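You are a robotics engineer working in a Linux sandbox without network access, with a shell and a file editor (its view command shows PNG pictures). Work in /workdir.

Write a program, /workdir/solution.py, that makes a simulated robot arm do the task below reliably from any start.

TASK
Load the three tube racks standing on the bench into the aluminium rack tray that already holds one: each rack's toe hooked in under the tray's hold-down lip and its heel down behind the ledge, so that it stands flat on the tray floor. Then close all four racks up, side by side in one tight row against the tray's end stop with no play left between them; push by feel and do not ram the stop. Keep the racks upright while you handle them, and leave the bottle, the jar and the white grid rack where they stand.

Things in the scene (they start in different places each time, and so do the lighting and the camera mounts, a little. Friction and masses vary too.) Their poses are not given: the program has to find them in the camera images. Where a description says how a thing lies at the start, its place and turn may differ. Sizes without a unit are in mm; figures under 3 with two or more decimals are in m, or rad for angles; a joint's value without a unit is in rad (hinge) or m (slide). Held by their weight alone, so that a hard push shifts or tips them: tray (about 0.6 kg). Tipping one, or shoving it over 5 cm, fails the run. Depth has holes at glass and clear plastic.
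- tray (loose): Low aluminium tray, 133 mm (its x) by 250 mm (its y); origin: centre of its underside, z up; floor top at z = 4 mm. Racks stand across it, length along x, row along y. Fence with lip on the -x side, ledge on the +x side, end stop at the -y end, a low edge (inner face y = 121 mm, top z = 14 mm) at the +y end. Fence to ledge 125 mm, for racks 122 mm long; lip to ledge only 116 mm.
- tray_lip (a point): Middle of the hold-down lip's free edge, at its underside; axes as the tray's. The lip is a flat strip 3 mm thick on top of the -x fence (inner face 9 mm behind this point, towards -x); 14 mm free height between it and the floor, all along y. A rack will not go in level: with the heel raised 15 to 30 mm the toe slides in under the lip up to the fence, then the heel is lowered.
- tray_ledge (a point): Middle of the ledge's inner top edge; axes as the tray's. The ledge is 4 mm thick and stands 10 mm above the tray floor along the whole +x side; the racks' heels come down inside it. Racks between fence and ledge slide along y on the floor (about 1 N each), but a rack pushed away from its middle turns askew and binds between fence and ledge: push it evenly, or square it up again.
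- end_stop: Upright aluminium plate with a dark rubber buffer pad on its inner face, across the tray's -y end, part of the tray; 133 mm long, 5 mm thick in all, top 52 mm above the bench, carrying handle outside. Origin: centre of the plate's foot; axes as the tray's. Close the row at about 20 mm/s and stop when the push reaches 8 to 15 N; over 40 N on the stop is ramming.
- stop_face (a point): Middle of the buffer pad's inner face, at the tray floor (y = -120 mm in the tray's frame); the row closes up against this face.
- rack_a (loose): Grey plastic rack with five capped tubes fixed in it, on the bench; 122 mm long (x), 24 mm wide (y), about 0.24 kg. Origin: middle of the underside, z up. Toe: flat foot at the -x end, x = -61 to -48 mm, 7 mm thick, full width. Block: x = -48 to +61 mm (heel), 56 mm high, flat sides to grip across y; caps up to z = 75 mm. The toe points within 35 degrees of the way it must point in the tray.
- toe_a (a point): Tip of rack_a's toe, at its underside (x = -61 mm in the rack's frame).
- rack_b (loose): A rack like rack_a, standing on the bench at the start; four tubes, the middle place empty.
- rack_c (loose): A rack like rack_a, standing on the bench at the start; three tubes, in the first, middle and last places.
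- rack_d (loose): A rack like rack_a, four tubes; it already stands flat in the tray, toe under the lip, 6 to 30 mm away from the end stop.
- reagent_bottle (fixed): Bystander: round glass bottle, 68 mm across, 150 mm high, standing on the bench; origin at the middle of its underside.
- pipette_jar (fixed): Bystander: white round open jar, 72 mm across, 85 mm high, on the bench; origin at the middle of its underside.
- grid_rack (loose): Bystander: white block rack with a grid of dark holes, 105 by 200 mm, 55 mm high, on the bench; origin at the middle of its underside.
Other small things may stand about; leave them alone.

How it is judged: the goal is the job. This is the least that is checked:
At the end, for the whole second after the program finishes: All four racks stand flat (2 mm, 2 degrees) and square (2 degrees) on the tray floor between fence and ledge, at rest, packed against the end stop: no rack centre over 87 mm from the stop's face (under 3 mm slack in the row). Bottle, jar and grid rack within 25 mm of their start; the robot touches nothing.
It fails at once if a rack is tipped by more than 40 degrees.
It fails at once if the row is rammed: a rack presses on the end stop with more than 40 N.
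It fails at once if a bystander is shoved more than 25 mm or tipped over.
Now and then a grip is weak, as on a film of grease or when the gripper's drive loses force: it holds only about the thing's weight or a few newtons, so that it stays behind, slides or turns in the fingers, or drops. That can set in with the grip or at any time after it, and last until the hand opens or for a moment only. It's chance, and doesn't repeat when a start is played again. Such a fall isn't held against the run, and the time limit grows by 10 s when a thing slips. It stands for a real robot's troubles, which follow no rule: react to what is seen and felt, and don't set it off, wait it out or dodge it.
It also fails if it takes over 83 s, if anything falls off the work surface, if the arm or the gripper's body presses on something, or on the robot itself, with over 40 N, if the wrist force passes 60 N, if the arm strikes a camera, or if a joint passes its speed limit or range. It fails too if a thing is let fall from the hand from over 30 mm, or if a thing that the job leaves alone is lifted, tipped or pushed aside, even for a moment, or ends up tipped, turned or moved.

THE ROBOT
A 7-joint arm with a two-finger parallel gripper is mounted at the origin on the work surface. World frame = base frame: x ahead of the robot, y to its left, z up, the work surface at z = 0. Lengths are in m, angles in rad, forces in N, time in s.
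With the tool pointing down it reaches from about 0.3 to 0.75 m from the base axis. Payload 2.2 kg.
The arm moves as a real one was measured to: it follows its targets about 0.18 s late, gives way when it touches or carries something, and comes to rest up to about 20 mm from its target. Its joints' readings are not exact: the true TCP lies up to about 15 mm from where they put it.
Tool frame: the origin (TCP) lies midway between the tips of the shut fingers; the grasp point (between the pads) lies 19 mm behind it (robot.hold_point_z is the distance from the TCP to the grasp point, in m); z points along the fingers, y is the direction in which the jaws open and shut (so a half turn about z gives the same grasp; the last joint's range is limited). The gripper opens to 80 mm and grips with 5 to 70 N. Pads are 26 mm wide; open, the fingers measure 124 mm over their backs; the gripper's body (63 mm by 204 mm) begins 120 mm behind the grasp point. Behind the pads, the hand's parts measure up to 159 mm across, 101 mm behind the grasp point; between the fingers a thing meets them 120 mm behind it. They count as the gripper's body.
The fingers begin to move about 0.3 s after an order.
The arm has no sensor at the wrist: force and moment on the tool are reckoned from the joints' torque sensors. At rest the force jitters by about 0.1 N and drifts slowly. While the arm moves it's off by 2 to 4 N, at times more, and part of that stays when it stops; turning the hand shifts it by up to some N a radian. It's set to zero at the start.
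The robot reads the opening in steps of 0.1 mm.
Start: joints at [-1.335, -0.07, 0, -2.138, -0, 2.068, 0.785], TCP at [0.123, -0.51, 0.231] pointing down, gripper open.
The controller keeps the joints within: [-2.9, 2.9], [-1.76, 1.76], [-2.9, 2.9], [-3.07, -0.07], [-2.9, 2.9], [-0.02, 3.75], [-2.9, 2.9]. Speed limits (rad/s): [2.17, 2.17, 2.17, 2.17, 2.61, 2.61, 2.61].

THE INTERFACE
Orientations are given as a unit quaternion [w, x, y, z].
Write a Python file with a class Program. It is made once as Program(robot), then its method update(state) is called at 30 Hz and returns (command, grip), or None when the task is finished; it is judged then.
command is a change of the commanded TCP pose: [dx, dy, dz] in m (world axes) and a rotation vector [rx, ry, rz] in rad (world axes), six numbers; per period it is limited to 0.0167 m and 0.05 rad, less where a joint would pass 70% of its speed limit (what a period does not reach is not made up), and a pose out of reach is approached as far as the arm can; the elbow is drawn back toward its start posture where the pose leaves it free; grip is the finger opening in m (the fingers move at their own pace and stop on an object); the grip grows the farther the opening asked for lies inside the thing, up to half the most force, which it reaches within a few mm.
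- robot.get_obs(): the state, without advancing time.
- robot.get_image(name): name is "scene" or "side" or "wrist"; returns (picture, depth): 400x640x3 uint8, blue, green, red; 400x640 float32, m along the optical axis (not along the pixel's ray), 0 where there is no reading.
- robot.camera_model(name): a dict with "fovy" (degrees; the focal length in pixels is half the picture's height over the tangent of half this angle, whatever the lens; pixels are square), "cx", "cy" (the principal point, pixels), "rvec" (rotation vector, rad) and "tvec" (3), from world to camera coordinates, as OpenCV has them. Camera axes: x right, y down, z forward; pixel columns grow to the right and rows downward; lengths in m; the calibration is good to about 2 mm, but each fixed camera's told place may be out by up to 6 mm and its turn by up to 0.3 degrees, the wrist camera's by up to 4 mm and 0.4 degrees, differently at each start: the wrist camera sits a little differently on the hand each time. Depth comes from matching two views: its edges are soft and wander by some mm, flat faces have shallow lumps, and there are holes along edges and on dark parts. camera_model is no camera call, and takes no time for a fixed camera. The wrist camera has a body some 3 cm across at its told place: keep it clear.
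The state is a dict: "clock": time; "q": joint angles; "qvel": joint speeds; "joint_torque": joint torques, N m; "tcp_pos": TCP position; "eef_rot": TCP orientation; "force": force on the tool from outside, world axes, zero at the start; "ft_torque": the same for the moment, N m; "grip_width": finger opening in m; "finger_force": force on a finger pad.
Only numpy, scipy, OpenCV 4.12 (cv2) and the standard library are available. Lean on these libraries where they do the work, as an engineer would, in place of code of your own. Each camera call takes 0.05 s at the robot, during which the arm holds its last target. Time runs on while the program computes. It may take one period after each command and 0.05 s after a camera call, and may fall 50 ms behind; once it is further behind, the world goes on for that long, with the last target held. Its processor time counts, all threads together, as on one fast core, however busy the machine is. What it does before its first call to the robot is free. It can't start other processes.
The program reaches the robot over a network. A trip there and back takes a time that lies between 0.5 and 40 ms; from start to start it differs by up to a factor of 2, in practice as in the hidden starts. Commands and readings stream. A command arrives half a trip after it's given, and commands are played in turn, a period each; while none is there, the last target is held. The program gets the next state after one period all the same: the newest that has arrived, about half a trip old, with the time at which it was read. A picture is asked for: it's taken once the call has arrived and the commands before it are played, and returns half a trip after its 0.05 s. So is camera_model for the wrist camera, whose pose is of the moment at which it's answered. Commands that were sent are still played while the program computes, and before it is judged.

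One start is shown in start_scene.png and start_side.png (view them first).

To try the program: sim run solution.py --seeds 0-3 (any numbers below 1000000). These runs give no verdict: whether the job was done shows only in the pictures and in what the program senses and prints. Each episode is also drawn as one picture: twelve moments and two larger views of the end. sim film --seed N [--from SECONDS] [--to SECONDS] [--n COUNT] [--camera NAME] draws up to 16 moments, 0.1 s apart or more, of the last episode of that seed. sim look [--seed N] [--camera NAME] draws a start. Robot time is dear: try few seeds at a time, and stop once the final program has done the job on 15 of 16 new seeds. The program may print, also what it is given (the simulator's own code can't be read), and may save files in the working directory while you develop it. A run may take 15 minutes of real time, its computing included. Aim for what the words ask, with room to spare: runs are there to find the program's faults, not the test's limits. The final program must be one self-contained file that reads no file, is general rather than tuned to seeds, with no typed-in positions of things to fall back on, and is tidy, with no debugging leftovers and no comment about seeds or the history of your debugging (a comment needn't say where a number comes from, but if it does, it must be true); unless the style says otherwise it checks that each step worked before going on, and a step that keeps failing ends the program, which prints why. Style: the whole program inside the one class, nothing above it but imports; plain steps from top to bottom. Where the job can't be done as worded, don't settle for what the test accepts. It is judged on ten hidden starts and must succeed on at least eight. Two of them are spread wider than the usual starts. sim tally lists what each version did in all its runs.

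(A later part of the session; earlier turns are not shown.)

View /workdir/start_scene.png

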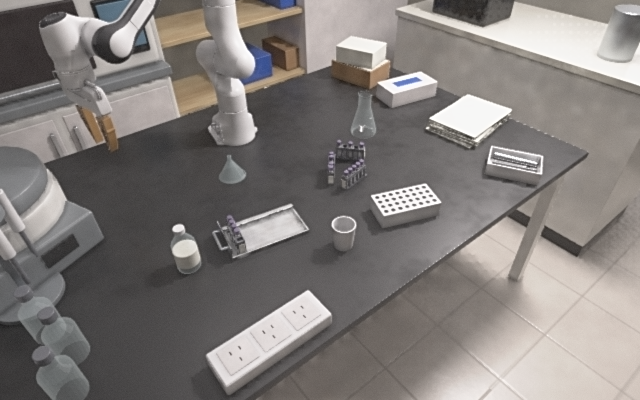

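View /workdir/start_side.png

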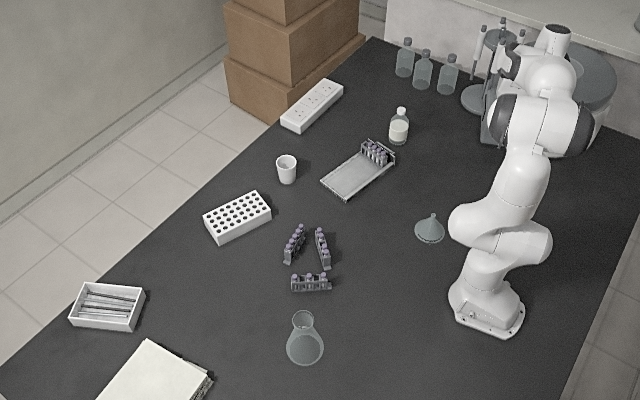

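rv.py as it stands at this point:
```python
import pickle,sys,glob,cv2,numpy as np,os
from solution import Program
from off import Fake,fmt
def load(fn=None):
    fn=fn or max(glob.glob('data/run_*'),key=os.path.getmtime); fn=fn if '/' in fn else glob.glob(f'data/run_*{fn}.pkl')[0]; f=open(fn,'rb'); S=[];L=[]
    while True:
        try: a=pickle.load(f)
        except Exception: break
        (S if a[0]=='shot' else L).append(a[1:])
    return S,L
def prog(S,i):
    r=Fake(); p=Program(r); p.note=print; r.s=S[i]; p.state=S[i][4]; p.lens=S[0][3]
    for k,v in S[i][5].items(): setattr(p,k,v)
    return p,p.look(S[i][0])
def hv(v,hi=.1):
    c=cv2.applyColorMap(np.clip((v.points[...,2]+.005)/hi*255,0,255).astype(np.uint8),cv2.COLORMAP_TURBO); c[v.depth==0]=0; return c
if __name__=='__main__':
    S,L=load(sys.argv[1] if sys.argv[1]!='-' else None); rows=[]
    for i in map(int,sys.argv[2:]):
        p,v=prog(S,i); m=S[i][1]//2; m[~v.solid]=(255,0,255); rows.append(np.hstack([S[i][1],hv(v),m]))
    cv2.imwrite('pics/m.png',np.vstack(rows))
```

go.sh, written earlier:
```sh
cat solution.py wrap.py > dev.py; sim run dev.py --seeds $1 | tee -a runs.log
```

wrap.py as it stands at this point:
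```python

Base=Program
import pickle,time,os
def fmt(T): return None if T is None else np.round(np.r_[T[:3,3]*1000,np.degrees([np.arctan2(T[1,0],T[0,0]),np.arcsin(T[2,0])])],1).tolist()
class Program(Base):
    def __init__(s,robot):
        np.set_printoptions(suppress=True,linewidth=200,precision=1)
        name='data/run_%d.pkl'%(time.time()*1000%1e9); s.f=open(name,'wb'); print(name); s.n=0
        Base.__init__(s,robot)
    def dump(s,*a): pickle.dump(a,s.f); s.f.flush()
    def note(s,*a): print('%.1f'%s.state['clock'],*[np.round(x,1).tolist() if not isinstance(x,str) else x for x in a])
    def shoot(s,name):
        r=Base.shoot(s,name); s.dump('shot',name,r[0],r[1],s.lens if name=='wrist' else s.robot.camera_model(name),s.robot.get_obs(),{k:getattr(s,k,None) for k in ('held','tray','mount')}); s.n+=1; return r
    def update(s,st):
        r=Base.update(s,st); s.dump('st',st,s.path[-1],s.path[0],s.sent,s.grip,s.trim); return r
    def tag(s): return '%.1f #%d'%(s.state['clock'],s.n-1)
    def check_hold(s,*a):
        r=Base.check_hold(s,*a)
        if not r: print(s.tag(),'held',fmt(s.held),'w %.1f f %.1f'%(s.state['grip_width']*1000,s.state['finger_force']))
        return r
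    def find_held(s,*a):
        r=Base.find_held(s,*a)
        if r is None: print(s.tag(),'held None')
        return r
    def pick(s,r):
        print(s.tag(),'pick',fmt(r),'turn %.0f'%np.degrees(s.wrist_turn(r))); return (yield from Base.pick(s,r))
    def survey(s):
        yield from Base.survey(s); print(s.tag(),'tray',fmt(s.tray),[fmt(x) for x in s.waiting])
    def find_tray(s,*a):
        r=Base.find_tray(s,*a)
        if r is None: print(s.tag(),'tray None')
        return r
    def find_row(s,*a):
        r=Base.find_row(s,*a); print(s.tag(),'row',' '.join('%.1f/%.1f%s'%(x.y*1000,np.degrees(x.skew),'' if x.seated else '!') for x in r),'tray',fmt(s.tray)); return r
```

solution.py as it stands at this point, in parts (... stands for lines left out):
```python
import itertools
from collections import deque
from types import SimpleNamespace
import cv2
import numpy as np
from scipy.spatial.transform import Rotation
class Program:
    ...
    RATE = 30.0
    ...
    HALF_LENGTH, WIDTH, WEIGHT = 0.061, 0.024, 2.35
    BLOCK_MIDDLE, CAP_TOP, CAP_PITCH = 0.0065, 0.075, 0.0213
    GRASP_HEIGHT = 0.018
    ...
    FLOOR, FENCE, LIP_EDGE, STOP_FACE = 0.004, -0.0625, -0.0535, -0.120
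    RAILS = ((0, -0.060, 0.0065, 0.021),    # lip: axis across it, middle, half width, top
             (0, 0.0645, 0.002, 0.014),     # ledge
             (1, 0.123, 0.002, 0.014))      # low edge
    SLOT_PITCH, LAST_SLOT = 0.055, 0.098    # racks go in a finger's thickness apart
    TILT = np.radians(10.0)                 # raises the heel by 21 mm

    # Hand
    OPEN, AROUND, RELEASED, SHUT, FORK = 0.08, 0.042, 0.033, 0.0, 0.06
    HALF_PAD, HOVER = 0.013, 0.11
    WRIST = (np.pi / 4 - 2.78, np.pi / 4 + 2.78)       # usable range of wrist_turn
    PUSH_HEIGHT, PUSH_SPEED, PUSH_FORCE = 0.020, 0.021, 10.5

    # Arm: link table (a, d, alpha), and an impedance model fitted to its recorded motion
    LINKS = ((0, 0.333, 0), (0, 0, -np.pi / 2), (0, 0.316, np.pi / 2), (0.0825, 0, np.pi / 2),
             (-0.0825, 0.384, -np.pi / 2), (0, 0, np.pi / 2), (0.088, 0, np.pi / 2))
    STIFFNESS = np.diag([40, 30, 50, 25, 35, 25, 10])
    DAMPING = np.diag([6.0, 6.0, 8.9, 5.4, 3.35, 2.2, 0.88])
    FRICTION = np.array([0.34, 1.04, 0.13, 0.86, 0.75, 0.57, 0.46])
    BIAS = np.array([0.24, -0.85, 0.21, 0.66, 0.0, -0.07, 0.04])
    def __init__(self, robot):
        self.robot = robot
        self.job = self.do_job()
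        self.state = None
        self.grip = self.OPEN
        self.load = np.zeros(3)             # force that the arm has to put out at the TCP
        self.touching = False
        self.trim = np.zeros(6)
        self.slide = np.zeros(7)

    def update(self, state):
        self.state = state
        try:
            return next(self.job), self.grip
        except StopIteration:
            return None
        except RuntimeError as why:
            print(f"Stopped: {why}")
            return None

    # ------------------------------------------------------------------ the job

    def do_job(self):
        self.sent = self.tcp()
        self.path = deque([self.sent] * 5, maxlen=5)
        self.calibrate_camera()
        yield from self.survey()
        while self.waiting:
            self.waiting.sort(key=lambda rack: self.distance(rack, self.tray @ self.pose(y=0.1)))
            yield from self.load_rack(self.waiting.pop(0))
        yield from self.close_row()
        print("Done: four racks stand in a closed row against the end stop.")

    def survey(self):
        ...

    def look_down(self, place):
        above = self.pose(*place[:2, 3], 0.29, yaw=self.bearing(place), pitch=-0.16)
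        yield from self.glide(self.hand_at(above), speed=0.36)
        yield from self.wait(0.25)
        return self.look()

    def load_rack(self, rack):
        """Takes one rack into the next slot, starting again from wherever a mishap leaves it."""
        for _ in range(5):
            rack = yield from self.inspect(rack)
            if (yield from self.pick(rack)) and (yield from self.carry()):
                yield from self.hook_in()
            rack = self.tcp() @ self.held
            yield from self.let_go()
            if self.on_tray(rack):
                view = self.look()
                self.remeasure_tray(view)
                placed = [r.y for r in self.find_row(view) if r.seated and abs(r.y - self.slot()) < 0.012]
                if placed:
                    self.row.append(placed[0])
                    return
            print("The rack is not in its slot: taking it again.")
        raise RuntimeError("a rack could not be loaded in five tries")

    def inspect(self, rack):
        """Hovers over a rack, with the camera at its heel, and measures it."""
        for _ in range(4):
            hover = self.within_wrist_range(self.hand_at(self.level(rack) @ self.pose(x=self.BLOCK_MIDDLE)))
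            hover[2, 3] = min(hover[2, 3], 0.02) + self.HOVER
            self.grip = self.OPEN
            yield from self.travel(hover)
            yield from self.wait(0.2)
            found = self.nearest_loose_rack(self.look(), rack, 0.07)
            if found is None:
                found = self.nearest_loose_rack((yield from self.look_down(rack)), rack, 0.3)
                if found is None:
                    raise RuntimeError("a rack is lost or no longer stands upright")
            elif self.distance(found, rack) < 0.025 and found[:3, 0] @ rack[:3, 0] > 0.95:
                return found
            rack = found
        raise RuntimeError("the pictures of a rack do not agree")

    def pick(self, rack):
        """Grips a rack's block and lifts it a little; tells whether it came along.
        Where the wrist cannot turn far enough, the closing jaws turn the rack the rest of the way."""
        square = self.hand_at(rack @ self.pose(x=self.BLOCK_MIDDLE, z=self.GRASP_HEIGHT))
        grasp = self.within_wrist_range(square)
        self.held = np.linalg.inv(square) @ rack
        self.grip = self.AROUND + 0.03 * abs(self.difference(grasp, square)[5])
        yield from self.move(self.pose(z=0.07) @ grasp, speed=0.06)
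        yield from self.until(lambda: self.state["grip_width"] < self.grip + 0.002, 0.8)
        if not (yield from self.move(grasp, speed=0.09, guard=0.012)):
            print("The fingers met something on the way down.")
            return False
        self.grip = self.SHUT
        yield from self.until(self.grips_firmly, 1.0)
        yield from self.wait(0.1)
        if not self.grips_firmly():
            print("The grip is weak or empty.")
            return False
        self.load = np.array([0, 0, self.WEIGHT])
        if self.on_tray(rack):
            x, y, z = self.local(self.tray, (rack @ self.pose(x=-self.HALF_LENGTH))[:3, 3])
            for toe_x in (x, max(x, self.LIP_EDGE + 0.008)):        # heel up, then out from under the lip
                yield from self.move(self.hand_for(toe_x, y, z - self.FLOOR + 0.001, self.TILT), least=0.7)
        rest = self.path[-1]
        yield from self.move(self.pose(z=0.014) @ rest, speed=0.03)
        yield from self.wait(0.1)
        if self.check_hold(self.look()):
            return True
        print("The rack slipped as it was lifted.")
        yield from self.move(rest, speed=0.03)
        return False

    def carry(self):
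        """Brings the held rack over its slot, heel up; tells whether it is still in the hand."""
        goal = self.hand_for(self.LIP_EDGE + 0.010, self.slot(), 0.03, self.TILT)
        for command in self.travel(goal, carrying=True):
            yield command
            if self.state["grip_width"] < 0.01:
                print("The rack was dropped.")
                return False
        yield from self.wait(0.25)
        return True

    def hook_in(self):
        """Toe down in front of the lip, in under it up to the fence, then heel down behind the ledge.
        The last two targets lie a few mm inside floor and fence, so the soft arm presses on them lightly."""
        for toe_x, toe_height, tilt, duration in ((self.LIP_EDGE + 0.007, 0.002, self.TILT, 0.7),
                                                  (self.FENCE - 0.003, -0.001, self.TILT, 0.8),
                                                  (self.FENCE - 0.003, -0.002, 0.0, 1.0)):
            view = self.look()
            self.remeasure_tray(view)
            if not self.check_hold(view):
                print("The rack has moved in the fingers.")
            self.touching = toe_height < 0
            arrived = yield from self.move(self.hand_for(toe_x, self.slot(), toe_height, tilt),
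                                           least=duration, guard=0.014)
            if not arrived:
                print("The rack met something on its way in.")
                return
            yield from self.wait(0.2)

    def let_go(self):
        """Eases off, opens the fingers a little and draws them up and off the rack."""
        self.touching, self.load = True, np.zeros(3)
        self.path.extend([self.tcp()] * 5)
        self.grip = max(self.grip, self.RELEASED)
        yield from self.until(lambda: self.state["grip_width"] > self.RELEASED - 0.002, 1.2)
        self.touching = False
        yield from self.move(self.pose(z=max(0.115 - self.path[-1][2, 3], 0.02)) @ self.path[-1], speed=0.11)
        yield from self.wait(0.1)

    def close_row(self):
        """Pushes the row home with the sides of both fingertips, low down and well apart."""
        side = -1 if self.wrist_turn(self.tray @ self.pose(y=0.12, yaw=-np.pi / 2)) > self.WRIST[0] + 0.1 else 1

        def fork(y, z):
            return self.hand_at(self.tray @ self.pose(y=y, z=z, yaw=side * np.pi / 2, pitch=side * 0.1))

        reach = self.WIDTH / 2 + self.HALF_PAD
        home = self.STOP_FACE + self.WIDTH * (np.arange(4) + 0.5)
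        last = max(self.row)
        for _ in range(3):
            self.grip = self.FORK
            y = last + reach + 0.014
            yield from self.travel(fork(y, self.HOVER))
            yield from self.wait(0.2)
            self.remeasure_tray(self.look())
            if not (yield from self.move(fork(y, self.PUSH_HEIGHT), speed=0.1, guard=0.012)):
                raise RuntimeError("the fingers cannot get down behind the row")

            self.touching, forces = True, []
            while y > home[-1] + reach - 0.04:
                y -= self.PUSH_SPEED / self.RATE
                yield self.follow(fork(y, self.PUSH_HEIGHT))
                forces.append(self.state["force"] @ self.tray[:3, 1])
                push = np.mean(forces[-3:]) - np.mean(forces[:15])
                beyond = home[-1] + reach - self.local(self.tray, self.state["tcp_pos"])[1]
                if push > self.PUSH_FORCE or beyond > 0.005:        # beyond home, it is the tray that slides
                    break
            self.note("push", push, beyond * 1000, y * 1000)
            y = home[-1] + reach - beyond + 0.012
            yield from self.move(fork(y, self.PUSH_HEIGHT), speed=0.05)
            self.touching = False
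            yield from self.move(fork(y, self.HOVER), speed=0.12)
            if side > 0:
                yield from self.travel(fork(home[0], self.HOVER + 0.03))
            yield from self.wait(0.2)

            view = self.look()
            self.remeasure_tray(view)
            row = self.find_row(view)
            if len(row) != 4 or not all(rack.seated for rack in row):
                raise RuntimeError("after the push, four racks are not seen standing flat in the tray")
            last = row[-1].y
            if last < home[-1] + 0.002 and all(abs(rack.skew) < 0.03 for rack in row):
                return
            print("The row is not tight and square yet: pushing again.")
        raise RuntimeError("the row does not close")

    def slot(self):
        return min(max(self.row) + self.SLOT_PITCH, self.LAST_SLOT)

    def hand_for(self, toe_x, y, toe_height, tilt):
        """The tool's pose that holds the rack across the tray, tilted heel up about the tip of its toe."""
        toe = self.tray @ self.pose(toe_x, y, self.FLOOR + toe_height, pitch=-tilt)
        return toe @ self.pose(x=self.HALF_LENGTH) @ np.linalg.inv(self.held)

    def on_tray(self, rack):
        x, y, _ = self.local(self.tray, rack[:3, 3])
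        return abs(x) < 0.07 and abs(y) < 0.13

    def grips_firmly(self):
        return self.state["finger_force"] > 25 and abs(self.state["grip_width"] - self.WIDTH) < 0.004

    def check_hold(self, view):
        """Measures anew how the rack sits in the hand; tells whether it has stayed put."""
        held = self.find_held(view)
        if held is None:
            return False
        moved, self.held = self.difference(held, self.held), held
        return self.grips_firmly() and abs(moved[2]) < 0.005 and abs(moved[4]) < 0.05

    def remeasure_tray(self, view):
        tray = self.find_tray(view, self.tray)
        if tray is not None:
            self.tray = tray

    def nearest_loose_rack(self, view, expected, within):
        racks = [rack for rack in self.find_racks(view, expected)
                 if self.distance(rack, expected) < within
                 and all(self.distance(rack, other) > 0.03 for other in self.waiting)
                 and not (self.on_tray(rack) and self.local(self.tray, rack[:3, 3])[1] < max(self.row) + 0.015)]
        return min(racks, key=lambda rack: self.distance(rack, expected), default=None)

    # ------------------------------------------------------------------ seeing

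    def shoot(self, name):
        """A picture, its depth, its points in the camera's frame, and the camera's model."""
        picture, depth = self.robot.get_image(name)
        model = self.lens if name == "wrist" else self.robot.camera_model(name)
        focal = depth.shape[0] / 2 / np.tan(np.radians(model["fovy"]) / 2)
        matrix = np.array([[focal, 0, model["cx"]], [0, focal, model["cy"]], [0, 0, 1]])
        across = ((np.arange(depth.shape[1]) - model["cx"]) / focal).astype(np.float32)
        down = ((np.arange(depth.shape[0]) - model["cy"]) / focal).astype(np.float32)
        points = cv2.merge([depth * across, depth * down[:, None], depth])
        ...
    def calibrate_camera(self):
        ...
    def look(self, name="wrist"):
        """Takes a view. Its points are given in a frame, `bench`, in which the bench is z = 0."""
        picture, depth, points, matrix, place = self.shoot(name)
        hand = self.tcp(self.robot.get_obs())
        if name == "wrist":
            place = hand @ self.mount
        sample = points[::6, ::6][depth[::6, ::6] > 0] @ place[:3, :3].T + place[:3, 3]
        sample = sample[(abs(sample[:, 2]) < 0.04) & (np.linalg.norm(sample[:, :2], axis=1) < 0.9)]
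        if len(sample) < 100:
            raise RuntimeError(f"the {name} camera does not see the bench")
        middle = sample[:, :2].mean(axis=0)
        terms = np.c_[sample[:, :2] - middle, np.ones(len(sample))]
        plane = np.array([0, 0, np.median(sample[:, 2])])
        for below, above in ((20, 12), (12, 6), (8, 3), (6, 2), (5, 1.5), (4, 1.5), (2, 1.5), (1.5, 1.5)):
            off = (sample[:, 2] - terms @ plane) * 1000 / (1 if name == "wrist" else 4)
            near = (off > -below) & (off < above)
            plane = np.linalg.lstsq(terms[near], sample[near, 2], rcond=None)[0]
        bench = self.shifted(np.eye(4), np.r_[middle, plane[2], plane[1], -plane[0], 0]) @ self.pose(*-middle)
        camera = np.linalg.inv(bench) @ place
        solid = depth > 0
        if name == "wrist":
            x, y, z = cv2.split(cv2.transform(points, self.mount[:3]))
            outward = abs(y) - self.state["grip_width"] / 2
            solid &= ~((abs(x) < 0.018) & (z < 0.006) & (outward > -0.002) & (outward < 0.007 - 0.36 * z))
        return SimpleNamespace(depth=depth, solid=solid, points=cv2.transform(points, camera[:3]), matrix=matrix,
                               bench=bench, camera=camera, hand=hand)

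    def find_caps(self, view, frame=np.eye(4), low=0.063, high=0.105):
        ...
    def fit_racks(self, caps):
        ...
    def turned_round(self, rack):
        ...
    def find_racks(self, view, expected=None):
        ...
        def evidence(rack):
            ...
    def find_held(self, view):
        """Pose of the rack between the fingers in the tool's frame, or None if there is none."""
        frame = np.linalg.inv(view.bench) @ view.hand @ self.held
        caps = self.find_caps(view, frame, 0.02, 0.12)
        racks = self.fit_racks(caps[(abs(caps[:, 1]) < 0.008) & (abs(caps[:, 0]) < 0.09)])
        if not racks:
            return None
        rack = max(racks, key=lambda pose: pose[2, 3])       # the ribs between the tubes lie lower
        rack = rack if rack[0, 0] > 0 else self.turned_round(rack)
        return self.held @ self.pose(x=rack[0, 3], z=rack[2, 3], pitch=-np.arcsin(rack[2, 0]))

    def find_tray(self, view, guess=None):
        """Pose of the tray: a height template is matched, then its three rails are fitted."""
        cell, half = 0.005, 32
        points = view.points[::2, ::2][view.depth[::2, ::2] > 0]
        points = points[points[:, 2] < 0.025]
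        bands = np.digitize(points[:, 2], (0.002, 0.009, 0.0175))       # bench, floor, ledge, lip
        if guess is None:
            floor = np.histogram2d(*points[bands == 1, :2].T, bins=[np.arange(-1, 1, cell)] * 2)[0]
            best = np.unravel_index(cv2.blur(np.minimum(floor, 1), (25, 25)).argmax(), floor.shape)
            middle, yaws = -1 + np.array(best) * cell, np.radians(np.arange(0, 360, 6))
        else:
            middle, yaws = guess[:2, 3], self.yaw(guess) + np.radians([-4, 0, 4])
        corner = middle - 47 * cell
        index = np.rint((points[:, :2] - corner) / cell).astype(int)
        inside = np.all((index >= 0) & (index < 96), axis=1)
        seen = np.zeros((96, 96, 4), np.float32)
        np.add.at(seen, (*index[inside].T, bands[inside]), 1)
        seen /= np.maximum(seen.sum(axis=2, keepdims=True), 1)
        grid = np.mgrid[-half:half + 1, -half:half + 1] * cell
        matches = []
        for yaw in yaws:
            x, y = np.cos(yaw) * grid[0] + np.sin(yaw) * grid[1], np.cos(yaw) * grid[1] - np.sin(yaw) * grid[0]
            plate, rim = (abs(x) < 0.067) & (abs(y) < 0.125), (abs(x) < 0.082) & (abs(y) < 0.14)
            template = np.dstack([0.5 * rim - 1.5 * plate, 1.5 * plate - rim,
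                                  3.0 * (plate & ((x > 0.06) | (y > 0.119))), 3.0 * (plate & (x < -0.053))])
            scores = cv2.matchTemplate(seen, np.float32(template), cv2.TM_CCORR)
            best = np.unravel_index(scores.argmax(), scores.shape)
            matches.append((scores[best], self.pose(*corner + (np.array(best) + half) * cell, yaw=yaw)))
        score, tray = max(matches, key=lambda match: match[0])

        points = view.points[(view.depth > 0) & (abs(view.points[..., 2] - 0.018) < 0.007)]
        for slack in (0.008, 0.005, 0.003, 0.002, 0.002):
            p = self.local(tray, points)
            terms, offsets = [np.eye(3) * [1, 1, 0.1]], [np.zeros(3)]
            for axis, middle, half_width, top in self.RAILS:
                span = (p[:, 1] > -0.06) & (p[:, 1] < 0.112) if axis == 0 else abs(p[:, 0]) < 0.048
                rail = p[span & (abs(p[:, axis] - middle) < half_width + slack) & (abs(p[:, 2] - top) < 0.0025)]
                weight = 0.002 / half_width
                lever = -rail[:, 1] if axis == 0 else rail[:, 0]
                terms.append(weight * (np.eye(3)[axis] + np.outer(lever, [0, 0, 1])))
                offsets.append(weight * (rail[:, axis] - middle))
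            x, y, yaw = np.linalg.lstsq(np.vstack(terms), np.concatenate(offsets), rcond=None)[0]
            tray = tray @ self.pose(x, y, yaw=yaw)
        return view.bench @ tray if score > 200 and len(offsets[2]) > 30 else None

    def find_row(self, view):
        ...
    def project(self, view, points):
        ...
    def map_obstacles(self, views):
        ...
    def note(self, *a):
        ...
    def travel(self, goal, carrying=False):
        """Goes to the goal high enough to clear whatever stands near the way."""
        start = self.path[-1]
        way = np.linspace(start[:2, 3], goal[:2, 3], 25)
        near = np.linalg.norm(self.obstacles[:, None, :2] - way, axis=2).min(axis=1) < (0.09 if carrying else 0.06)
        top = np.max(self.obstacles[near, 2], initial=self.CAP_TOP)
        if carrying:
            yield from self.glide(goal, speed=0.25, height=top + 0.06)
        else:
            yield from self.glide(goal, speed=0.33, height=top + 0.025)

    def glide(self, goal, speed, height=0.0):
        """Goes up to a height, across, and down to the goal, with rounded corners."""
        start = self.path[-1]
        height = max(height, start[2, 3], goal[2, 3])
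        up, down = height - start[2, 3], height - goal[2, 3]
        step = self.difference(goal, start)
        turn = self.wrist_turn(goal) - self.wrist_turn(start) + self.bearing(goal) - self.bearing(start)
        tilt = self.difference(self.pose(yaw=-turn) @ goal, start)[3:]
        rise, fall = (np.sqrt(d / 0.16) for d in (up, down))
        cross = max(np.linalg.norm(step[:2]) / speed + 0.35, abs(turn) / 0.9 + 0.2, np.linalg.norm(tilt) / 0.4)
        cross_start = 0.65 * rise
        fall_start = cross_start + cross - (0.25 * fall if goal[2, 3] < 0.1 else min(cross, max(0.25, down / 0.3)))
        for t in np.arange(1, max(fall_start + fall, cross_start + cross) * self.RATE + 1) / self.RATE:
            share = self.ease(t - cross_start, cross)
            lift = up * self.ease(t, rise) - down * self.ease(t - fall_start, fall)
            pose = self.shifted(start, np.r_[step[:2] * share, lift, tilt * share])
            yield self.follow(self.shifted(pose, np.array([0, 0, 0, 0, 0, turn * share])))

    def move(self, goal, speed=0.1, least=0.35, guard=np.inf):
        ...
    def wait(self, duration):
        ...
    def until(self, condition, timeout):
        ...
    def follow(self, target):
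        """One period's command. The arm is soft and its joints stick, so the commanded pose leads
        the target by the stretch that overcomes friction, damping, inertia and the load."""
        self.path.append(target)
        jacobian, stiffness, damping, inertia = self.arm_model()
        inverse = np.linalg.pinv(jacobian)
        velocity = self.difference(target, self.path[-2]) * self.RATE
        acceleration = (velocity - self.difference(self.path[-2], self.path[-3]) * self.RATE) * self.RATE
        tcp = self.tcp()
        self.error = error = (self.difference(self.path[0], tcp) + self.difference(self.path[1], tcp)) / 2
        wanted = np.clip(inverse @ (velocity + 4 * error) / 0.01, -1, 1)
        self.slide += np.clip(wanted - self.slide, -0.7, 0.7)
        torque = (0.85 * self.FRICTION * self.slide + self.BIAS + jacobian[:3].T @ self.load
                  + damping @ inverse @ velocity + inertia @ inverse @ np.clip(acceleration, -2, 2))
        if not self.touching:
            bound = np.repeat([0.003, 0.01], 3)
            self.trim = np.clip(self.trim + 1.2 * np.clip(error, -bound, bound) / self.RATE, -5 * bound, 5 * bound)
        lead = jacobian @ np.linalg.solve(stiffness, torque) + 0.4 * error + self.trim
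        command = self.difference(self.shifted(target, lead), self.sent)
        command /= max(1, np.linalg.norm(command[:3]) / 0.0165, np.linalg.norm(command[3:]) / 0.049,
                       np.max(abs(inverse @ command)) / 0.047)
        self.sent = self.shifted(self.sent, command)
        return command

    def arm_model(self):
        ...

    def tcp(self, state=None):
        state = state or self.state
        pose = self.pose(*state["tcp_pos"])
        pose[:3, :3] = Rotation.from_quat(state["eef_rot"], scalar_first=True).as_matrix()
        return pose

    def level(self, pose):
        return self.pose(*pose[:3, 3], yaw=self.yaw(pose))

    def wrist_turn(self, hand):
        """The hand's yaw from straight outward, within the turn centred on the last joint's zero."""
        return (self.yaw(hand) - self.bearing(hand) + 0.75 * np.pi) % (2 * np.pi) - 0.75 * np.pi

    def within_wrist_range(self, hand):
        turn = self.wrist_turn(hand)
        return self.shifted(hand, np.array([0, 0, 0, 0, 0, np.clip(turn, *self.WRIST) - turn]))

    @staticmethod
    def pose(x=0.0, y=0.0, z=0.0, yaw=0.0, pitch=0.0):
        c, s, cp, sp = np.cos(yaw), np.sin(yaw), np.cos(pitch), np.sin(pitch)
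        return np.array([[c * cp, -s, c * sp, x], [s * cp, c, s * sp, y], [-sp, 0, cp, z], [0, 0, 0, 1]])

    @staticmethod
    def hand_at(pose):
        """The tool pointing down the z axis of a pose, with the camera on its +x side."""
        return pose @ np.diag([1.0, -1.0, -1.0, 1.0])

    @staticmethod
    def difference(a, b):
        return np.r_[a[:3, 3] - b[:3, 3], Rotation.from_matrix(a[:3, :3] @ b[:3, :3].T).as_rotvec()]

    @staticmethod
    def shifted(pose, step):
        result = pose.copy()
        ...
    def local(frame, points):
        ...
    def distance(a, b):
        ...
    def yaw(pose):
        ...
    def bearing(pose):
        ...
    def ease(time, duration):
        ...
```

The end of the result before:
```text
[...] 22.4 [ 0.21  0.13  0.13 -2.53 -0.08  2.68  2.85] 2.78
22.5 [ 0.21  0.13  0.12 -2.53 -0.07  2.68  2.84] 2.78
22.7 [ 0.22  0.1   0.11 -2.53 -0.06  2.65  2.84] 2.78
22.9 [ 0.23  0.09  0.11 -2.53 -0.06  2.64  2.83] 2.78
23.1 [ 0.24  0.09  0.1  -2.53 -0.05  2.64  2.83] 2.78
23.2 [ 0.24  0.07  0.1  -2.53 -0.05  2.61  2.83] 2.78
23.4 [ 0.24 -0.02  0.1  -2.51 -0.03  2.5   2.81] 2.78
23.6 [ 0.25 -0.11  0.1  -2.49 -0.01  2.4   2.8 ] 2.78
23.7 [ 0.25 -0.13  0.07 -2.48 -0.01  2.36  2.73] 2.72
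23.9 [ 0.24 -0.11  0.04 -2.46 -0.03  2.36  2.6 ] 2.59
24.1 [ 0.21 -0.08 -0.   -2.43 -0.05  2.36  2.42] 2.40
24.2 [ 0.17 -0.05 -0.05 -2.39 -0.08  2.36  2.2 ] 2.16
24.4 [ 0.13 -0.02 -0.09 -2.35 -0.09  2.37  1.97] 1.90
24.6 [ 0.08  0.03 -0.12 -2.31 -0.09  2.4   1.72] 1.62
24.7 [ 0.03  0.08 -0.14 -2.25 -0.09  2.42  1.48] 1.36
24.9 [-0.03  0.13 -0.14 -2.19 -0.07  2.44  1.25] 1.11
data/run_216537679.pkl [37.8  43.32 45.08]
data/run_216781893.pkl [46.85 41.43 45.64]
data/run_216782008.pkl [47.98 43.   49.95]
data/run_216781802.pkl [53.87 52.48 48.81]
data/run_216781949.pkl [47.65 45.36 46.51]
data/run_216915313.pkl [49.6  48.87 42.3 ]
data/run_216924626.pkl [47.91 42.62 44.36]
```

```bash
cd /workdir; python3 - <<'E'
from rv import *
ims=[]
for fn in sorted(glob.glob('data/run_*'),key=os.path.getmtime)[-7:][:4]:
    S,L=load(fn); p,v=prog(S,len(S)-1); p.remeasure_tray(v); P=p.local(np.linalg.inv(v.bench)@p.tray,v.points[v.solid])*1000
    im=np.zeros((450,1900,3),np.uint8)
    for y in (-125,-120,-96,-72,-48,-24,121,125): cv2.line(im,(int(950+y*7),0),(int(950+y*7),450),(0,120,0))
    for x,y,z in P[(abs(P[:,1])<135)&(abs(P[:,0])<66)&(P[:,2]<85)]:
        if abs(x)<35 or (x<-56 and y<-100): cv2.circle(im,(int(950+y*7),int(430-z*5)),1,(255,255,255) if x>-50 else (0,0,255))
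    ims.append(im)
cv2.imwrite('pics/m.png',np.vstack(ims[:3]))
E
```

View /workdir/pics/m.png

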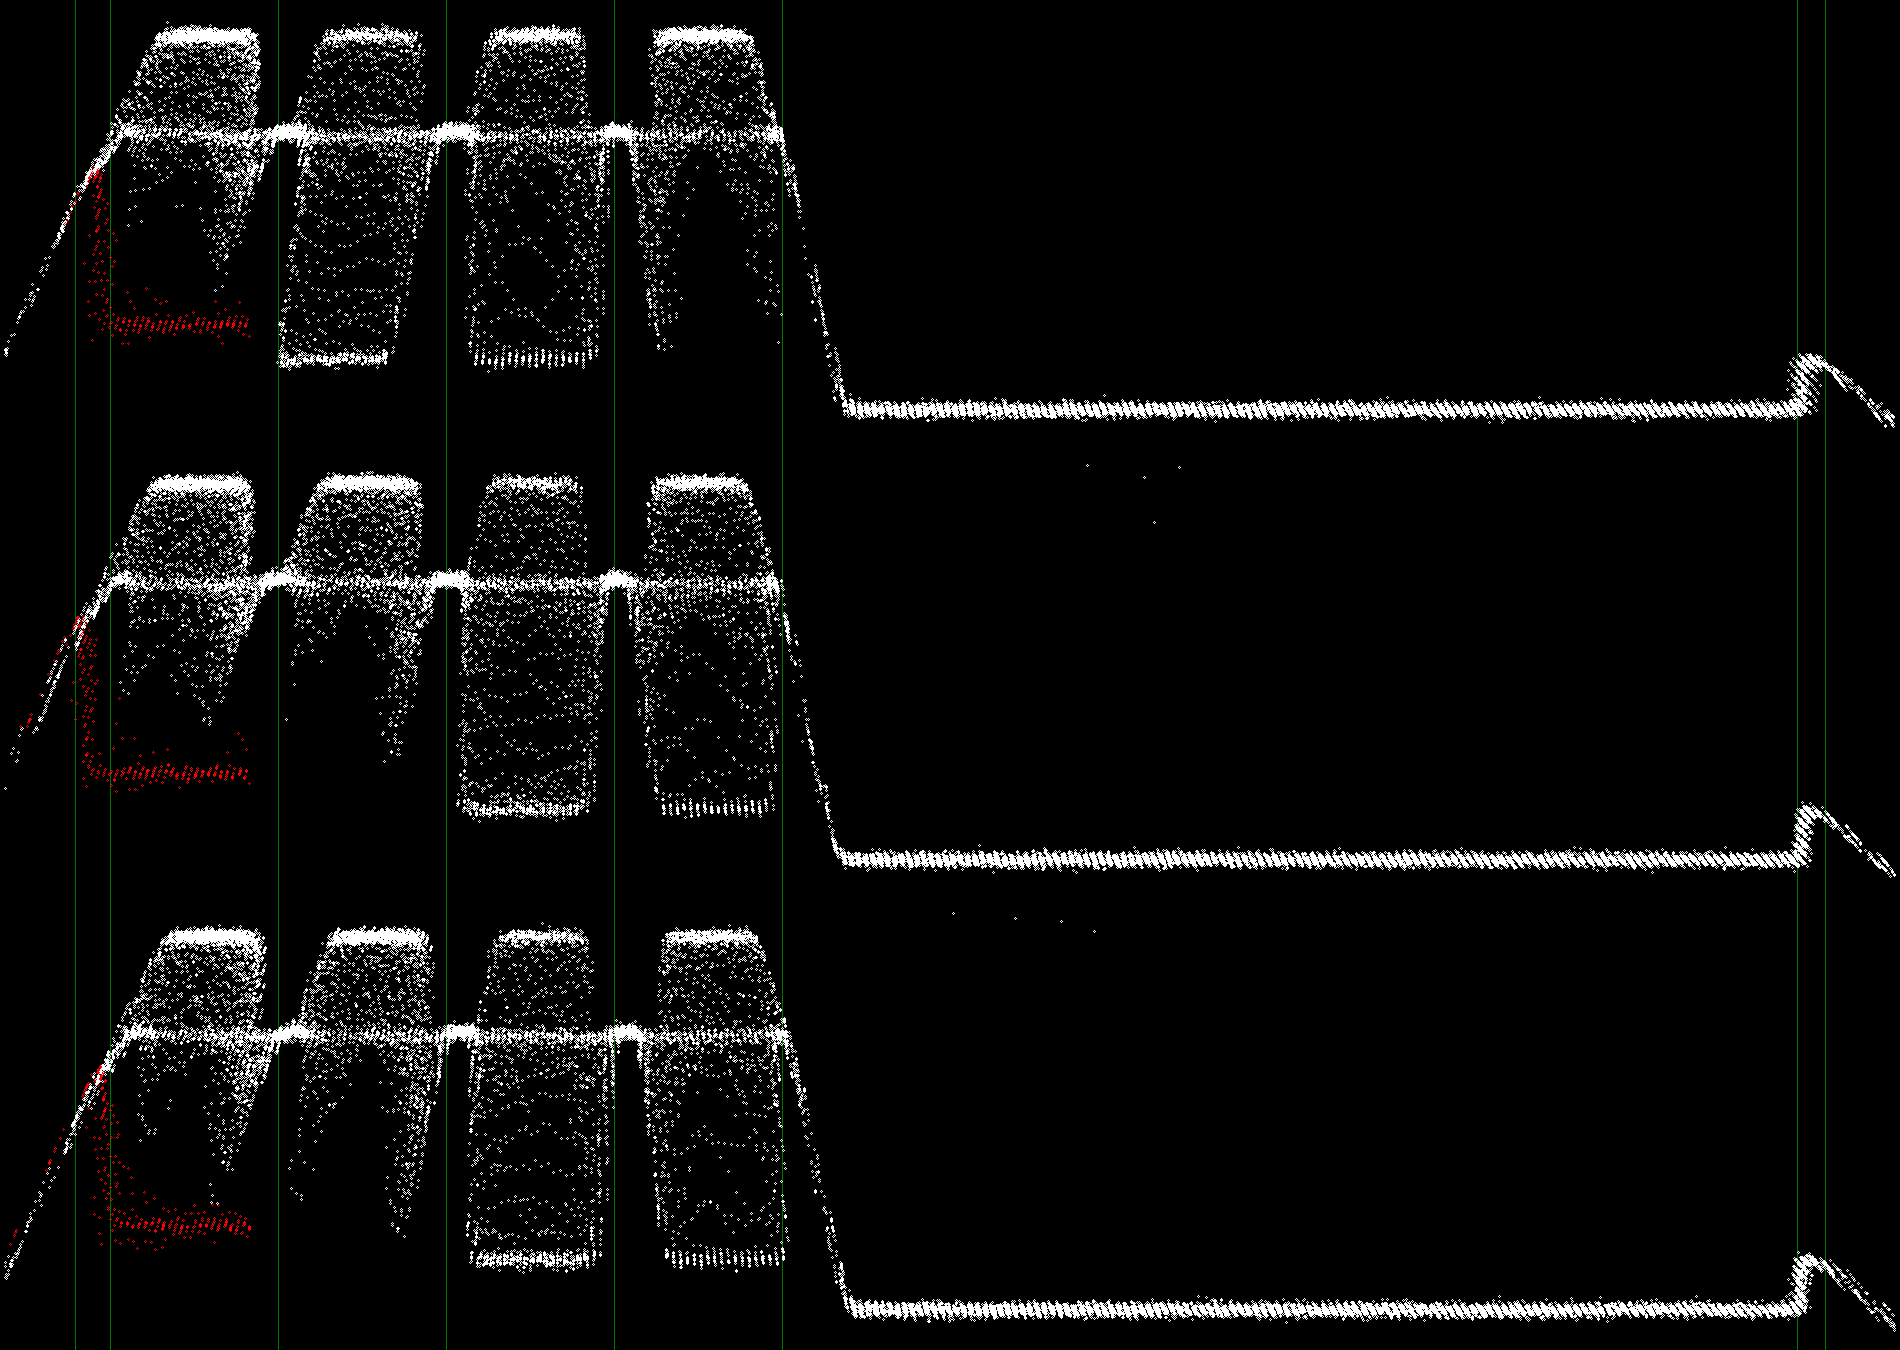

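```bash
cd /workdir; python3 - <<'E'
s=open('solution.py').read()
def rep(a,b):
    global s
    assert s.count(a)==1,(s.count(a),a); s=s.replace(a,b)
def between(a,b,new):
    global s
    i=s.index(a); j=s.index(b,i); s=s[:i]+new+s[j:]
rep("self.path = deque([self.sent] * 5, maxlen=5)","self.path.extend([self.sent] * self.path.maxlen)")
rep("self.path.extend([self.tcp()] * 5)","self.path.extend([self.tcp()] * self.path.maxlen)")
rep('''        tcp = self.tcp()
        self.error = error = (self.difference(self.path[0], tcp) + self.difference(self.path[1], tcp)) / 2
''','''        self.error = error = self.difference(self.path[0], self.tcp())
''')
between("        self.state = None\n","    def update",'''        self.state = None
        self.grip = self.OPEN

        self.lens = self.mount = None       # wrist camera: its model, and its pose on the tool
        self.tray = None
        self.row = []                       # y of each rack that stands in the tray
        self.waiting = []                   # poses of the racks still to be fetched
        self.obstacles = None               # x, y and height of what stands on the bench
        self.held = None                    # pose of the gripped rack in the tool's frame

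        self.path = deque(maxlen=4)         # the latest targets; the arm should be at the oldest
        self.sent = None                    # the commanded pose
        self.error = np.zeros(6)
        self.trim = np.zeros(6)             # integral of the error, frozen while touching
        self.touching = False
        self.slide = np.zeros(7)            # the way each joint is to move, -1 to 1
        self.load = np.zeros(3)             # force that the arm has to put out at the TCP

''')
rep('''            self.waiting.sort(key=lambda rack: self.distance(rack, self.tray @ self.pose(y=0.1)))
''','''            self.waiting = sorted(self.waiting, key=lambda r: (self.hemmed_in(r), self.distance(r, self.tray)))
''')
between("    def load_rack","    def hook_in",'''    def load_rack(self, rack):
        """Takes one rack into the next slot, starting again from wherever a mishap leaves it."""
        for _ in range(5):
            rack, view = yield from self.inspect(rack)
            if not (yield from self.pick(rack, view)):
                yield from self.let_go()
                continue
            if not (yield from self.carry()):
                rack = yield from self.search(self.tcp() @ self.held)
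                continue
            yield from self.hook_in()
            rack = self.tcp() @ self.held
            yield from self.let_go()

            view = self.look()
            self.remeasure_tray(view)
            placed = [r.y for r in self.find_row(view) if r.seated and abs(r.y - self.slot()) < 0.012]
            if placed:
                self.row.append(placed[0])
                return
            print("The rack does not stand flat in its slot: taking it again.")
        raise RuntimeError("a rack could not be loaded in five tries")

    def inspect(self, rack):
        """Hovers over a rack, with the camera at its heel; returns its pose and the view."""
        for _ in range(4):
            self.grip = self.OPEN
            above = self.pose(*rack[:3, 3], yaw=self.yaw(rack)) @ self.pose(x=self.BLOCK_MIDDLE, z=self.HOVER)
            yield from self.travel(self.within_wrist_range(self.hand_at(above)))
            yield from self.wait(0.2)
            view = self.look()
            found = self.nearest_loose_rack(view, rack, 0.07)
            if found is None:
                found = yield from self.search(rack)
            elif self.distance(found, rack) < 0.025 and found[:3, 0] @ rack[:3, 0] > 0.95:
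                return found, view
            rack = found
        raise RuntimeError("the pictures of a rack do not agree")

    def search(self, lost):
        """Looks from higher up for a rack that is not where it should be."""
        self.grip, self.load = self.OPEN, np.zeros(3)
        for outward in (-0.08, 0.04):
            view = yield from self.look_down(self.pose(yaw=self.bearing(lost))
                                             @ self.pose(x=np.clip(np.hypot(*lost[:2, 3]) + outward, 0.35, 0.65)))
            self.remeasure_tray(view)
            rack = self.nearest_loose_rack(view, lost, 0.35)
            if rack is not None:
                return rack
        raise RuntimeError("a rack is lost or no longer stands upright")

    def pick(self, rack, view):
        """Grips a rack's block and lifts it a little; tells whether it came along."""
        grasp, self.grip, self.held = self.choose_grasp(rack, view)
        yield from self.move(self.pose(z=0.072) @ grasp, speed=0.06)
        yield from self.until(lambda: self.state["grip_width"] < self.grip + 0.002, 0.8)
        if not (yield from self.move(grasp, speed=0.085, guard=0.011)):
            print("The fingers met something on the way down.")
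            return False
        self.grip = self.SHUT
        yield from self.until(self.grips_firmly, 1.2)
        yield from self.wait(0.1)
        if not self.grips_firmly():
            print("The grip is weak or empty.")
            return False

        self.load = np.array([0, 0, self.WEIGHT])
        if self.on_tray(rack):
            self.remeasure_tray(view)
            x, y, z = self.local(self.tray, (rack @ self.pose(x=-self.HALF_LENGTH))[:3, 3])
            for toe_x in (x, max(x, self.LIP_EDGE + 0.008)):        # heel up, then out from under the lip
                yield from self.move(self.hand_for(toe_x, y, z - self.FLOOR + 0.001, self.TILT), least=0.7)
        resting = self.path[-1] @ self.held
        yield from self.move(self.pose(z=0.014) @ self.path[-1], speed=0.03)
        yield from self.wait(0.1)
        if self.check_hold(self.look()):
            return True
        print("The rack slipped as it was lifted.")
        back = self.difference(resting @ np.linalg.inv(self.held), self.path[-1])
        back[5] = 0.0
        yield from self.move(self.shifted(self.path[-1], back), least=0.7, guard=0.008)
        yield from self.wait(0.15)
        return False

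    def carry(self):
        """Brings the held rack over its slot, heel up; tells whether it is still in the hand."""
        goal = self.hand_for(self.LIP_EDGE + 0.010, self.slot(), 0.03, self.TILT)
        for command in self.travel(goal, carrying=True):
            yield command
            if self.hand_empty():
                break
        yield from self.wait(0.25)
        if self.hand_empty():
            print("The rack was dropped.")
            self.grip, self.load = self.RELEASED, np.zeros(3)
            yield from self.move(self.pose(z=0.06) @ self.path[-1], least=0.7)
            return False
        return True

''')
rep('''        self.grip = max(self.grip, self.RELEASED)
''','''        self.grip = max(self.grip, self.RELEASED, self.state["grip_width"] + 0.002)
''')
rep('''self.pose(z=max(0.115 - self.path[-1][2, 3], 0.02))''','''self.pose(z=max(self.HOVER + 0.006 - self.path[-1][2, 3], 0.02))''')
between("    def close_row","    def slot",'''    def close_row(self):
        """Pushes the row home with the sides of both fingertips, and checks it in a picture."""
        side = -1 if self.wrist_turn(self.tray @ self.pose(y=0.12, yaw=-np.pi / 2)) > self.WRIST[0] + 0.05 else 1
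        last = max(self.row)
        for _ in range(3):
            self.grip = self.FORK
            y = last + 0.014
            yield from self.travel(self.fork_behind(y, self.HOVER, side))
            yield from self.wait(0.2)
            self.remeasure_tray(self.look())
            if not (yield from self.move(self.fork_behind(y, self.PUSH_HEIGHT, side), speed=0.09, guard=0.011)):
                raise RuntimeError("the fingers cannot get down behind the row")
            y = yield from self.push(y, side)
            yield from self.move(self.fork_behind(y + 0.012, self.HOVER, side), speed=0.12)
            if side > 0:                    # the camera has to get past the fingers to see the row
                yield from self.travel(self.fork_behind(self.STOP_FACE, self.HOVER + 0.03, side))
            yield from self.wait(0.2)

            view = self.look()
            self.remeasure_tray(view)
            row = self.find_row(view)
            if len(row) != 4 or not all(rack.seated for rack in row):
                raise RuntimeError("after the push, four racks are not seen standing flat in the tray")
            last = row[-1].y
            tight = last < self.HOME + 0.0025 and last - row[0].y < 3 * self.WIDTH + 0.0012
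            if tight and all(abs(rack.skew) < np.radians(1.7) for rack in row):
                return
            print("The row is not tight and square yet: pushing again.")
        raise RuntimeError("the row does not close")

    def push(self, y, side):
        """Pushes until the stop is felt, then backs off; returns how far the last rack got.
        A loose tray gives way before the full force is reached. The stop then shows as a last
        rise in the pads' force, where the row is due to be closed."""
        self.touching = True
        forces, pads, sliding = [], [], np.inf
        while y > self.HOME - 0.04:
            y -= self.PUSH_SPEED / self.RATE
            yield self.follow(self.fork_behind(y, self.PUSH_HEIGHT, side))
            forces.append(self.state["force"] @ self.tray[:3, 1])
            pads.append(self.state["finger_force"])
            reached = self.local(self.tray, self.state["tcp_pos"])[1] - self.WIDTH / 2 - self.HALF_PAD
            beyond, pad = self.HOME - reached, np.mean(pads[-3:])
            if beyond < -0.004:
                sliding = pad
            full_force = np.mean(forces[-3:]) - np.mean(forces[:15]) > self.PUSH_FORCE
            if full_force or (beyond > 0.001 and pad > 1.15 * sliding) or beyond > 0.005:
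                break
        yield from self.move(self.fork_behind(reached + 0.012, self.PUSH_HEIGHT, side), speed=0.05)
        self.touching = False
        return reached

    # ------------------------------------------------------------------ plans and checks

    def fork_behind(self, y, z, side):
        """The tool's pose with the sides of its fingertips at a rack standing at y, leaning back
        so that only the tips touch: pushed higher up, a rack would tip."""
        y += self.WIDTH / 2 + self.HALF_PAD
        return self.hand_at(self.tray @ self.pose(y=y, z=z, yaw=side * np.pi / 2, pitch=side * 0.1))

    def choose_grasp(self, rack, view):
        """The tool's pose, the opening, and the rack's pose in the hand, for the most central grasp
        that leaves room beside the fingers. Where the wrist cannot turn far enough, the jaws open
        wider and turn the rack the rest of the way as they close."""
        smooth = cv2.morphologyEx(view.depth, cv2.MORPH_GRADIENT, np.ones((3, 3))) < 0.008
        points = view.points[view.solid & smooth & (view.points[..., 2] > 0.012)]
        points = self.local(np.linalg.inv(view.bench) @ rack, points)
        points = points[(abs(points[:, 1]) > 0.018) & (np.linalg.norm(points[:, :2], axis=1) < 0.12)]
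        options = []
        for play, shift in itertools.product((0.009, 0.006), (0.0, -0.012, 0.012, -0.024)):
            square = self.hand_at(self.pose(x=self.BLOCK_MIDDLE + shift, z=self.GRASP_HEIGHT))
            grasp = self.within_wrist_range(rack @ square)
            skew = abs(self.difference(grasp, rack @ square)[5])
            opening = self.WIDTH / np.cos(skew) + 2 * self.HALF_PAD * np.tan(skew) + 2 * play
            x, y, z = self.local(np.linalg.inv(rack) @ grasp, points).T
            gaps = np.max([abs(x) - self.HALF_PAD, abs(y) - opening / 2 - self.finger_thickness(z), z], axis=0)
            options.append((np.min(gaps, initial=0.003), grasp, opening, np.linalg.inv(square)))
        self.note("room", [o[0] * 1000 for o in options], np.min(np.hypot(np.maximum(abs(points[:, 0]) - .061, 0), abs(points[:, 1]) - .012)[points[:, 2] > .02], initial=.099) * 1000)
        return max(options, key=lambda option: option[0])[1:]

    def hemmed_in(self, rack):
        """Whether another waiting rack stands where a finger would go."""
        for other in self.waiting:
            x, y, _ = self.local(other, (rack @ self.pose(x=self.BLOCK_MIDDLE))[:3, 3])
            if other is not rack and np.hypot(max(abs(x) - self.HALF_LENGTH, 0), y) < 0.056:
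                return True
        return False

''')
rep('''    def check_hold(''','''    def hand_empty(self):
        return self.state["grip_width"] < 0.01

    def check_hold(''')
rep('''        return self.held @ self.pose(x=rack[0, 3], z=rack[2, 3], pitch=-np.arcsin(rack[2, 0]))
''','''        rack = self.hand_at(np.eye(4)) @ self.held @ rack
        yaw = self.yaw(rack) if abs(self.yaw(rack)) > 0.04 else 0.0        # below this, trust the pads
        return self.hand_at(np.eye(4)) @ self.pose(rack[0, 3], 0.0, rack[2, 3], yaw, -np.arcsin(rack[2, 0]))
''')
rep("(outward < 0.007 - 0.36 * z))","(outward < self.finger_thickness(z) + 0.003))")
rep('''    def level(self, pose):
        return self.pose(*pose[:3, 3], yaw=self.yaw(pose))

''','')
rep('''    @staticmethod
    def pose(''','''    @staticmethod
    def finger_thickness(z):
        """Of the wedge-shaped fingers, at a z of the tool's frame."""
        return 0.004 - 0.35 * z

    @staticmethod
    def pose(''')
rep("    OPEN, AROUND, RELEASED, SHUT, FORK = 0.08, 0.042, 0.033, 0.0, 0.06","    OPEN, FORK, RELEASED, SHUT = 0.08, 0.06, 0.033, 0.0")
rep("2.78, np.pi / 4 + 2.78","2.74, np.pi / 4 + 2.74")
rep("    TILT = np","    HOME = STOP_FACE + 3.5 * WIDTH          # middle of the last rack of a closed row\n    TILT = np")
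rep("        return view.bench @ tray if score > 200 and len(offsets[2]) > 30 else None","        ledge_seen = len(offsets[2]) > 30\n        return view.bench @ tray if ledge_seen and score > (600 if guess is None else 180) else None")
rep("self.glide(goal, speed=0.25, height=top + 0.06)","self.glide(goal, speed=0.25, height=top + 0.06, climb=0.11)")
rep("def glide(self, goal, speed, height=0.0):","def glide(self, goal, speed, height=0.0, climb=0.16):")
rep("np.sqrt(d / 0.16)","np.sqrt(d / climb)")
open('solution.py','w').write(s)
s=open('wrap.py').read()
s=s.replace("def pick(s,r):","def pick(s,r,v):").replace("Base.pick(s,r)","Base.pick(s,r,v)")
open('wrap.py','w').write(s)
E
sh go.sh 7,9,11,14
```

```text
seed 7: ran (57.85 s, 0.07 s of it while the program computed)
  peaks (forces smoothed over 0.04 s; joint_speed as a share of its limit): {'wrist_N': 4.14, 'joint_speed': 0.61}
  printed:
    data/run_217398887.pkl
    2.5 #3 row -80.1/0.3 tray [605.7, -229.5, 9.2, -6.7, 0.5]
    4.3 #4 tray [605.7, -229.5, 9.2, -6.7, 0.5] [[567.9, 179.3, 9.7, 51.0, 0.3], [550.9, 458.5, 6.8, 45.1, 0.1], [422.4, 245.1, -3.1, -43.3, 1.2]]
    5.8 #5 pick [565.3, 177.6, 6.1, 50.9, 0.3] turn 34
    5.8 room [1.0, 3.0, -11.0, 3.0, 1.0, 3.0, -11.0, 3.0] 56.5
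    16.9 #10 row -80.4/0.6 -24.3/0.4 tray [602.8, -229.8, 6.3, -6.4, 0.5]
    19.1 #11 pick [438.0, 258.3, 6.3, -43.2, 1.0] turn -74
    19.1 room [0.3, 3.0, -11.7, 3.0, 0.3, 3.0, -11.7, 3.0] 45.8
    30.5 #16 row -79.9/0.6 -24.1/1.4 30.8/-0.2 tray [603.1, -229.1, 7.1, -6.2, 0.6]
    33.2 #17 pick [557.0, 462.3, 7.7, 44.8, 1.0] turn 5
    33.2 room [-4.5, 3.0, -11.4, 3.0, -4.5, 3.0, -9.2, 3.0] 61.6
    45.0 #22 row -80.3/0.8 -23.9/0.8 30.8/0.1 87.0/0.9 tray [604.3, -227.9, 7.8, -5.4, 0.7]
    56.5 #24 row -107.1/0.7 -83.3/0.3 -59.5/0.3 -35.5/0.6 tray [602.6, -231.1, 7.8, -5.9, 0.7]
    Done: four racks stand in a closed row against the end stop.
seed 9: ran (59.33 s, 0.07 s of it while the program computed)
  peaks (forces smoothed over 0.04 s; joint_speed as a share of its limit): {'wrist_N': 4.22, 'joint_speed': 0.57}
  printed:
    data/run_217398892.pkl
    2.5 #3 row -78.1/0.2 tray [633.0, -163.6, 11.5, 8.8, 0.6]
    4.3 #4 tray [633.0, -163.6, 11.5, 8.8, 0.6] [[597.3, 242.5, 12.6, 128.3, -1.3], [447.0, 200.2, 8.8, 11.4, 1.4], [552.7, 55.1, 12.2, -106.9, -0.1]]
    7.9 #5 pick [544.3, 47.0, 7.2, -106.9, 0.7] turn -112
    7.9 room [-8.7, 2.8, -6.6, 3.0, -8.7, 2.8, -6.6, 3.0] 36.7
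    14.7 #7 held [10.7, 0.0, 19.7, 0.0, 3.7] w 22.2 f 35.0
    The rack has moved in the fingers.
    19.3 #10 row -78.3/0.0 -22.4/-0.0 tray [633.1, -161.8, 7.9, 9.3, 0.8]
    22.2 #11 pick [594.6, 241.3, 7.7, 127.9, -0.7] turn 106
    22.2 room [-6.4, 3.0, -8.2, 3.0, -6.4, 3.0, -8.2, 3.0] 60.1
    33.8 #16 row -78.1/0.1 -21.8/-0.1 33.0/-0.0 tray [634.6, -161.4, 8.7, 9.7, 0.9]
    35.6 #17 pick [444.0, 201.3, 6.8, 12.1, 1.5] turn -12
    35.6 room [3.0, 3.0, -4.8, 3.0, 3.0, 3.0, -4.0, 3.0] 58.3
    46.3 #22 row -78.3/1.0 -22.2/0.4 32.8/0.6 88.0/-0.2 tray [636.4, -160.3, 9.4, 9.7, 1.0]
    58.0 #24 row -105.7/0.4 -82.2/0.4 -58.3/0.4 -34.6/0.3 tray [634.0, -165.7, 9.5, 9.0, 0.6]
    Done: four racks stand in a closed row against the end stop.
seed 11: ran (58.28 s, 0.07 s of it while the program computed)
  peaks (forces smoothed over 0.04 s; joint_speed as a share of its limit): {'wrist_N': 4.04, 'joint_speed': 0.61}
  printed:
    data/run_217398887.pkl
    2.5 #3 row -79.4/-0.7 tray [469.8, -220.1, 5.6, -12.5, 0.8]
    4.3 #4 tray [469.8, -220.1, 5.6, -12.5, 0.8] [[549.1, 432.4, 3.9, 80.0, -0.2], [607.1, 55.3, 10.1, -67.9, 1.5], [500.9, 83.5, -2.6, -119.7, 0.7]]
    7.8 #5 pick [508.8, 92.9, 3.4, -119.7, -0.0] turn -130
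    7.8 room [3.0, 3.0, -2.8, 3.0, 3.0, 3.0, -2.8, 3.0] 55.2
    18.8 #10 row -78.8/-0.6 -25.0/-0.6 tray [467.8, -215.1, 2.8, -12.1, 0.8]
    20.5 #11 pick [598.9, 48.7, 3.7, -67.3, 1.2] turn -72
    20.5 room [-12.7, -0.7, -3.2, 3.0, -12.7, -0.7, -3.2, 3.0] 44.7
    31.1 #16 row -79.2/0.1 -24.8/-0.9 30.3/0.7 tray [470.0, -213.7, 4.1, -12.0, 0.8]
    33.6 #17 pick [551.2, 436.8, 5.0, 79.7, 0.3] turn 41
    33.6 room [-5.6, 3.0, -11.3, 3.0, -5.6, 3.0, -11.3, 3.0] 58.1
    45.3 #22 row -79.1/0.2 -24.3/-0.9 30.7/0.8 86.6/0.9 tray [472.1, -213.8, 4.8, -11.9, 0.9]
    56.9 #24 row -107.3/0.3 -83.5/1.1 -59.5/0.9 -35.6/0.6 tray [467.8, -216.1, 4.0, -12.8, 0.5]
    Done: four racks stand in a closed row against the end stop.
seed 14: ran (61.09 s, 0.1 s of it while the program computed)
  peaks (forces smoothed over 0.04 s; joint_speed as a share of its limit): {'wrist_N': 4.44, 'joint_speed': 0.54}
  printed:
    data/run_217398991.pkl
    2.5 #3 row -87.2/0.4 tray [605.8, -250.1, 10.6, 11.4, 0.5]
    5.5 #5 tray [605.8, -250.1, 10.6, 11.4, 0.5] [[460.4, 13.6, 5.5, 90.9, -0.3], [633.8, 204.1, 8.2, -175.0, -1.2], [559.2, 289.3, 9.4, 50.6, 0.3]]
    7.8 #6 pick [450.8, 18.1, 5.6, 90.3, -0.3] turn 88
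    7.8 room [-8.2, 3.0, -7.1, 3.0, -8.2, 3.0, -7.1, 3.0] 51.6
    18.6 #11 row -87.7/0.7 -31.5/0.6 tray [600.0, -251.2, 6.1, 11.3, 0.4]
    22.5 #12 pick [629.9, 204.7, 6.5, -173.6, -1.0] turn 168
    22.5 room [-10.0, 2.0, -6.0, 3.0, -10.0, 2.0, -5.1, 3.0] 44.5
    35.2 #17 row -88.1/0.6 -31.3/-0.0 23.6/-0.4 tray [599.9, -250.1, 6.8, 12.1, 0.5]
    37.5 #18 pick [560.4, 288.6, 6.5, 51.3, 0.9] turn 24
    37.5 room [0.4, 3.0, -9.7, 3.0, 0.4, 3.0, -9.7, 3.0] 60.7
    48.7 #23 row -88.3/-0.1 -31.7/0.6 24.0/0.0 78.5/0.0 tray [600.6, -249.6, 7.5, 13.0, 0.6]
    59.7 #25 row -106.0/0.4 -82.3/0.6 -58.3/0.9 -34.8/1.0 tray [600.4, -256.2, 7.9, 11.9, 0.6]
    Done: four racks stand in a closed row against the end stop.
seed 7 drawn, picture: /workdir/pics/film_16_7.png
seed 9 drawn, picture: /workdir/pics/film_16_9.png
seed 11 drawn, picture: /workdir/pics/film_16_11.png
seed 14 drawn, picture: /workdir/pics/film_16_14.png
4 run
```

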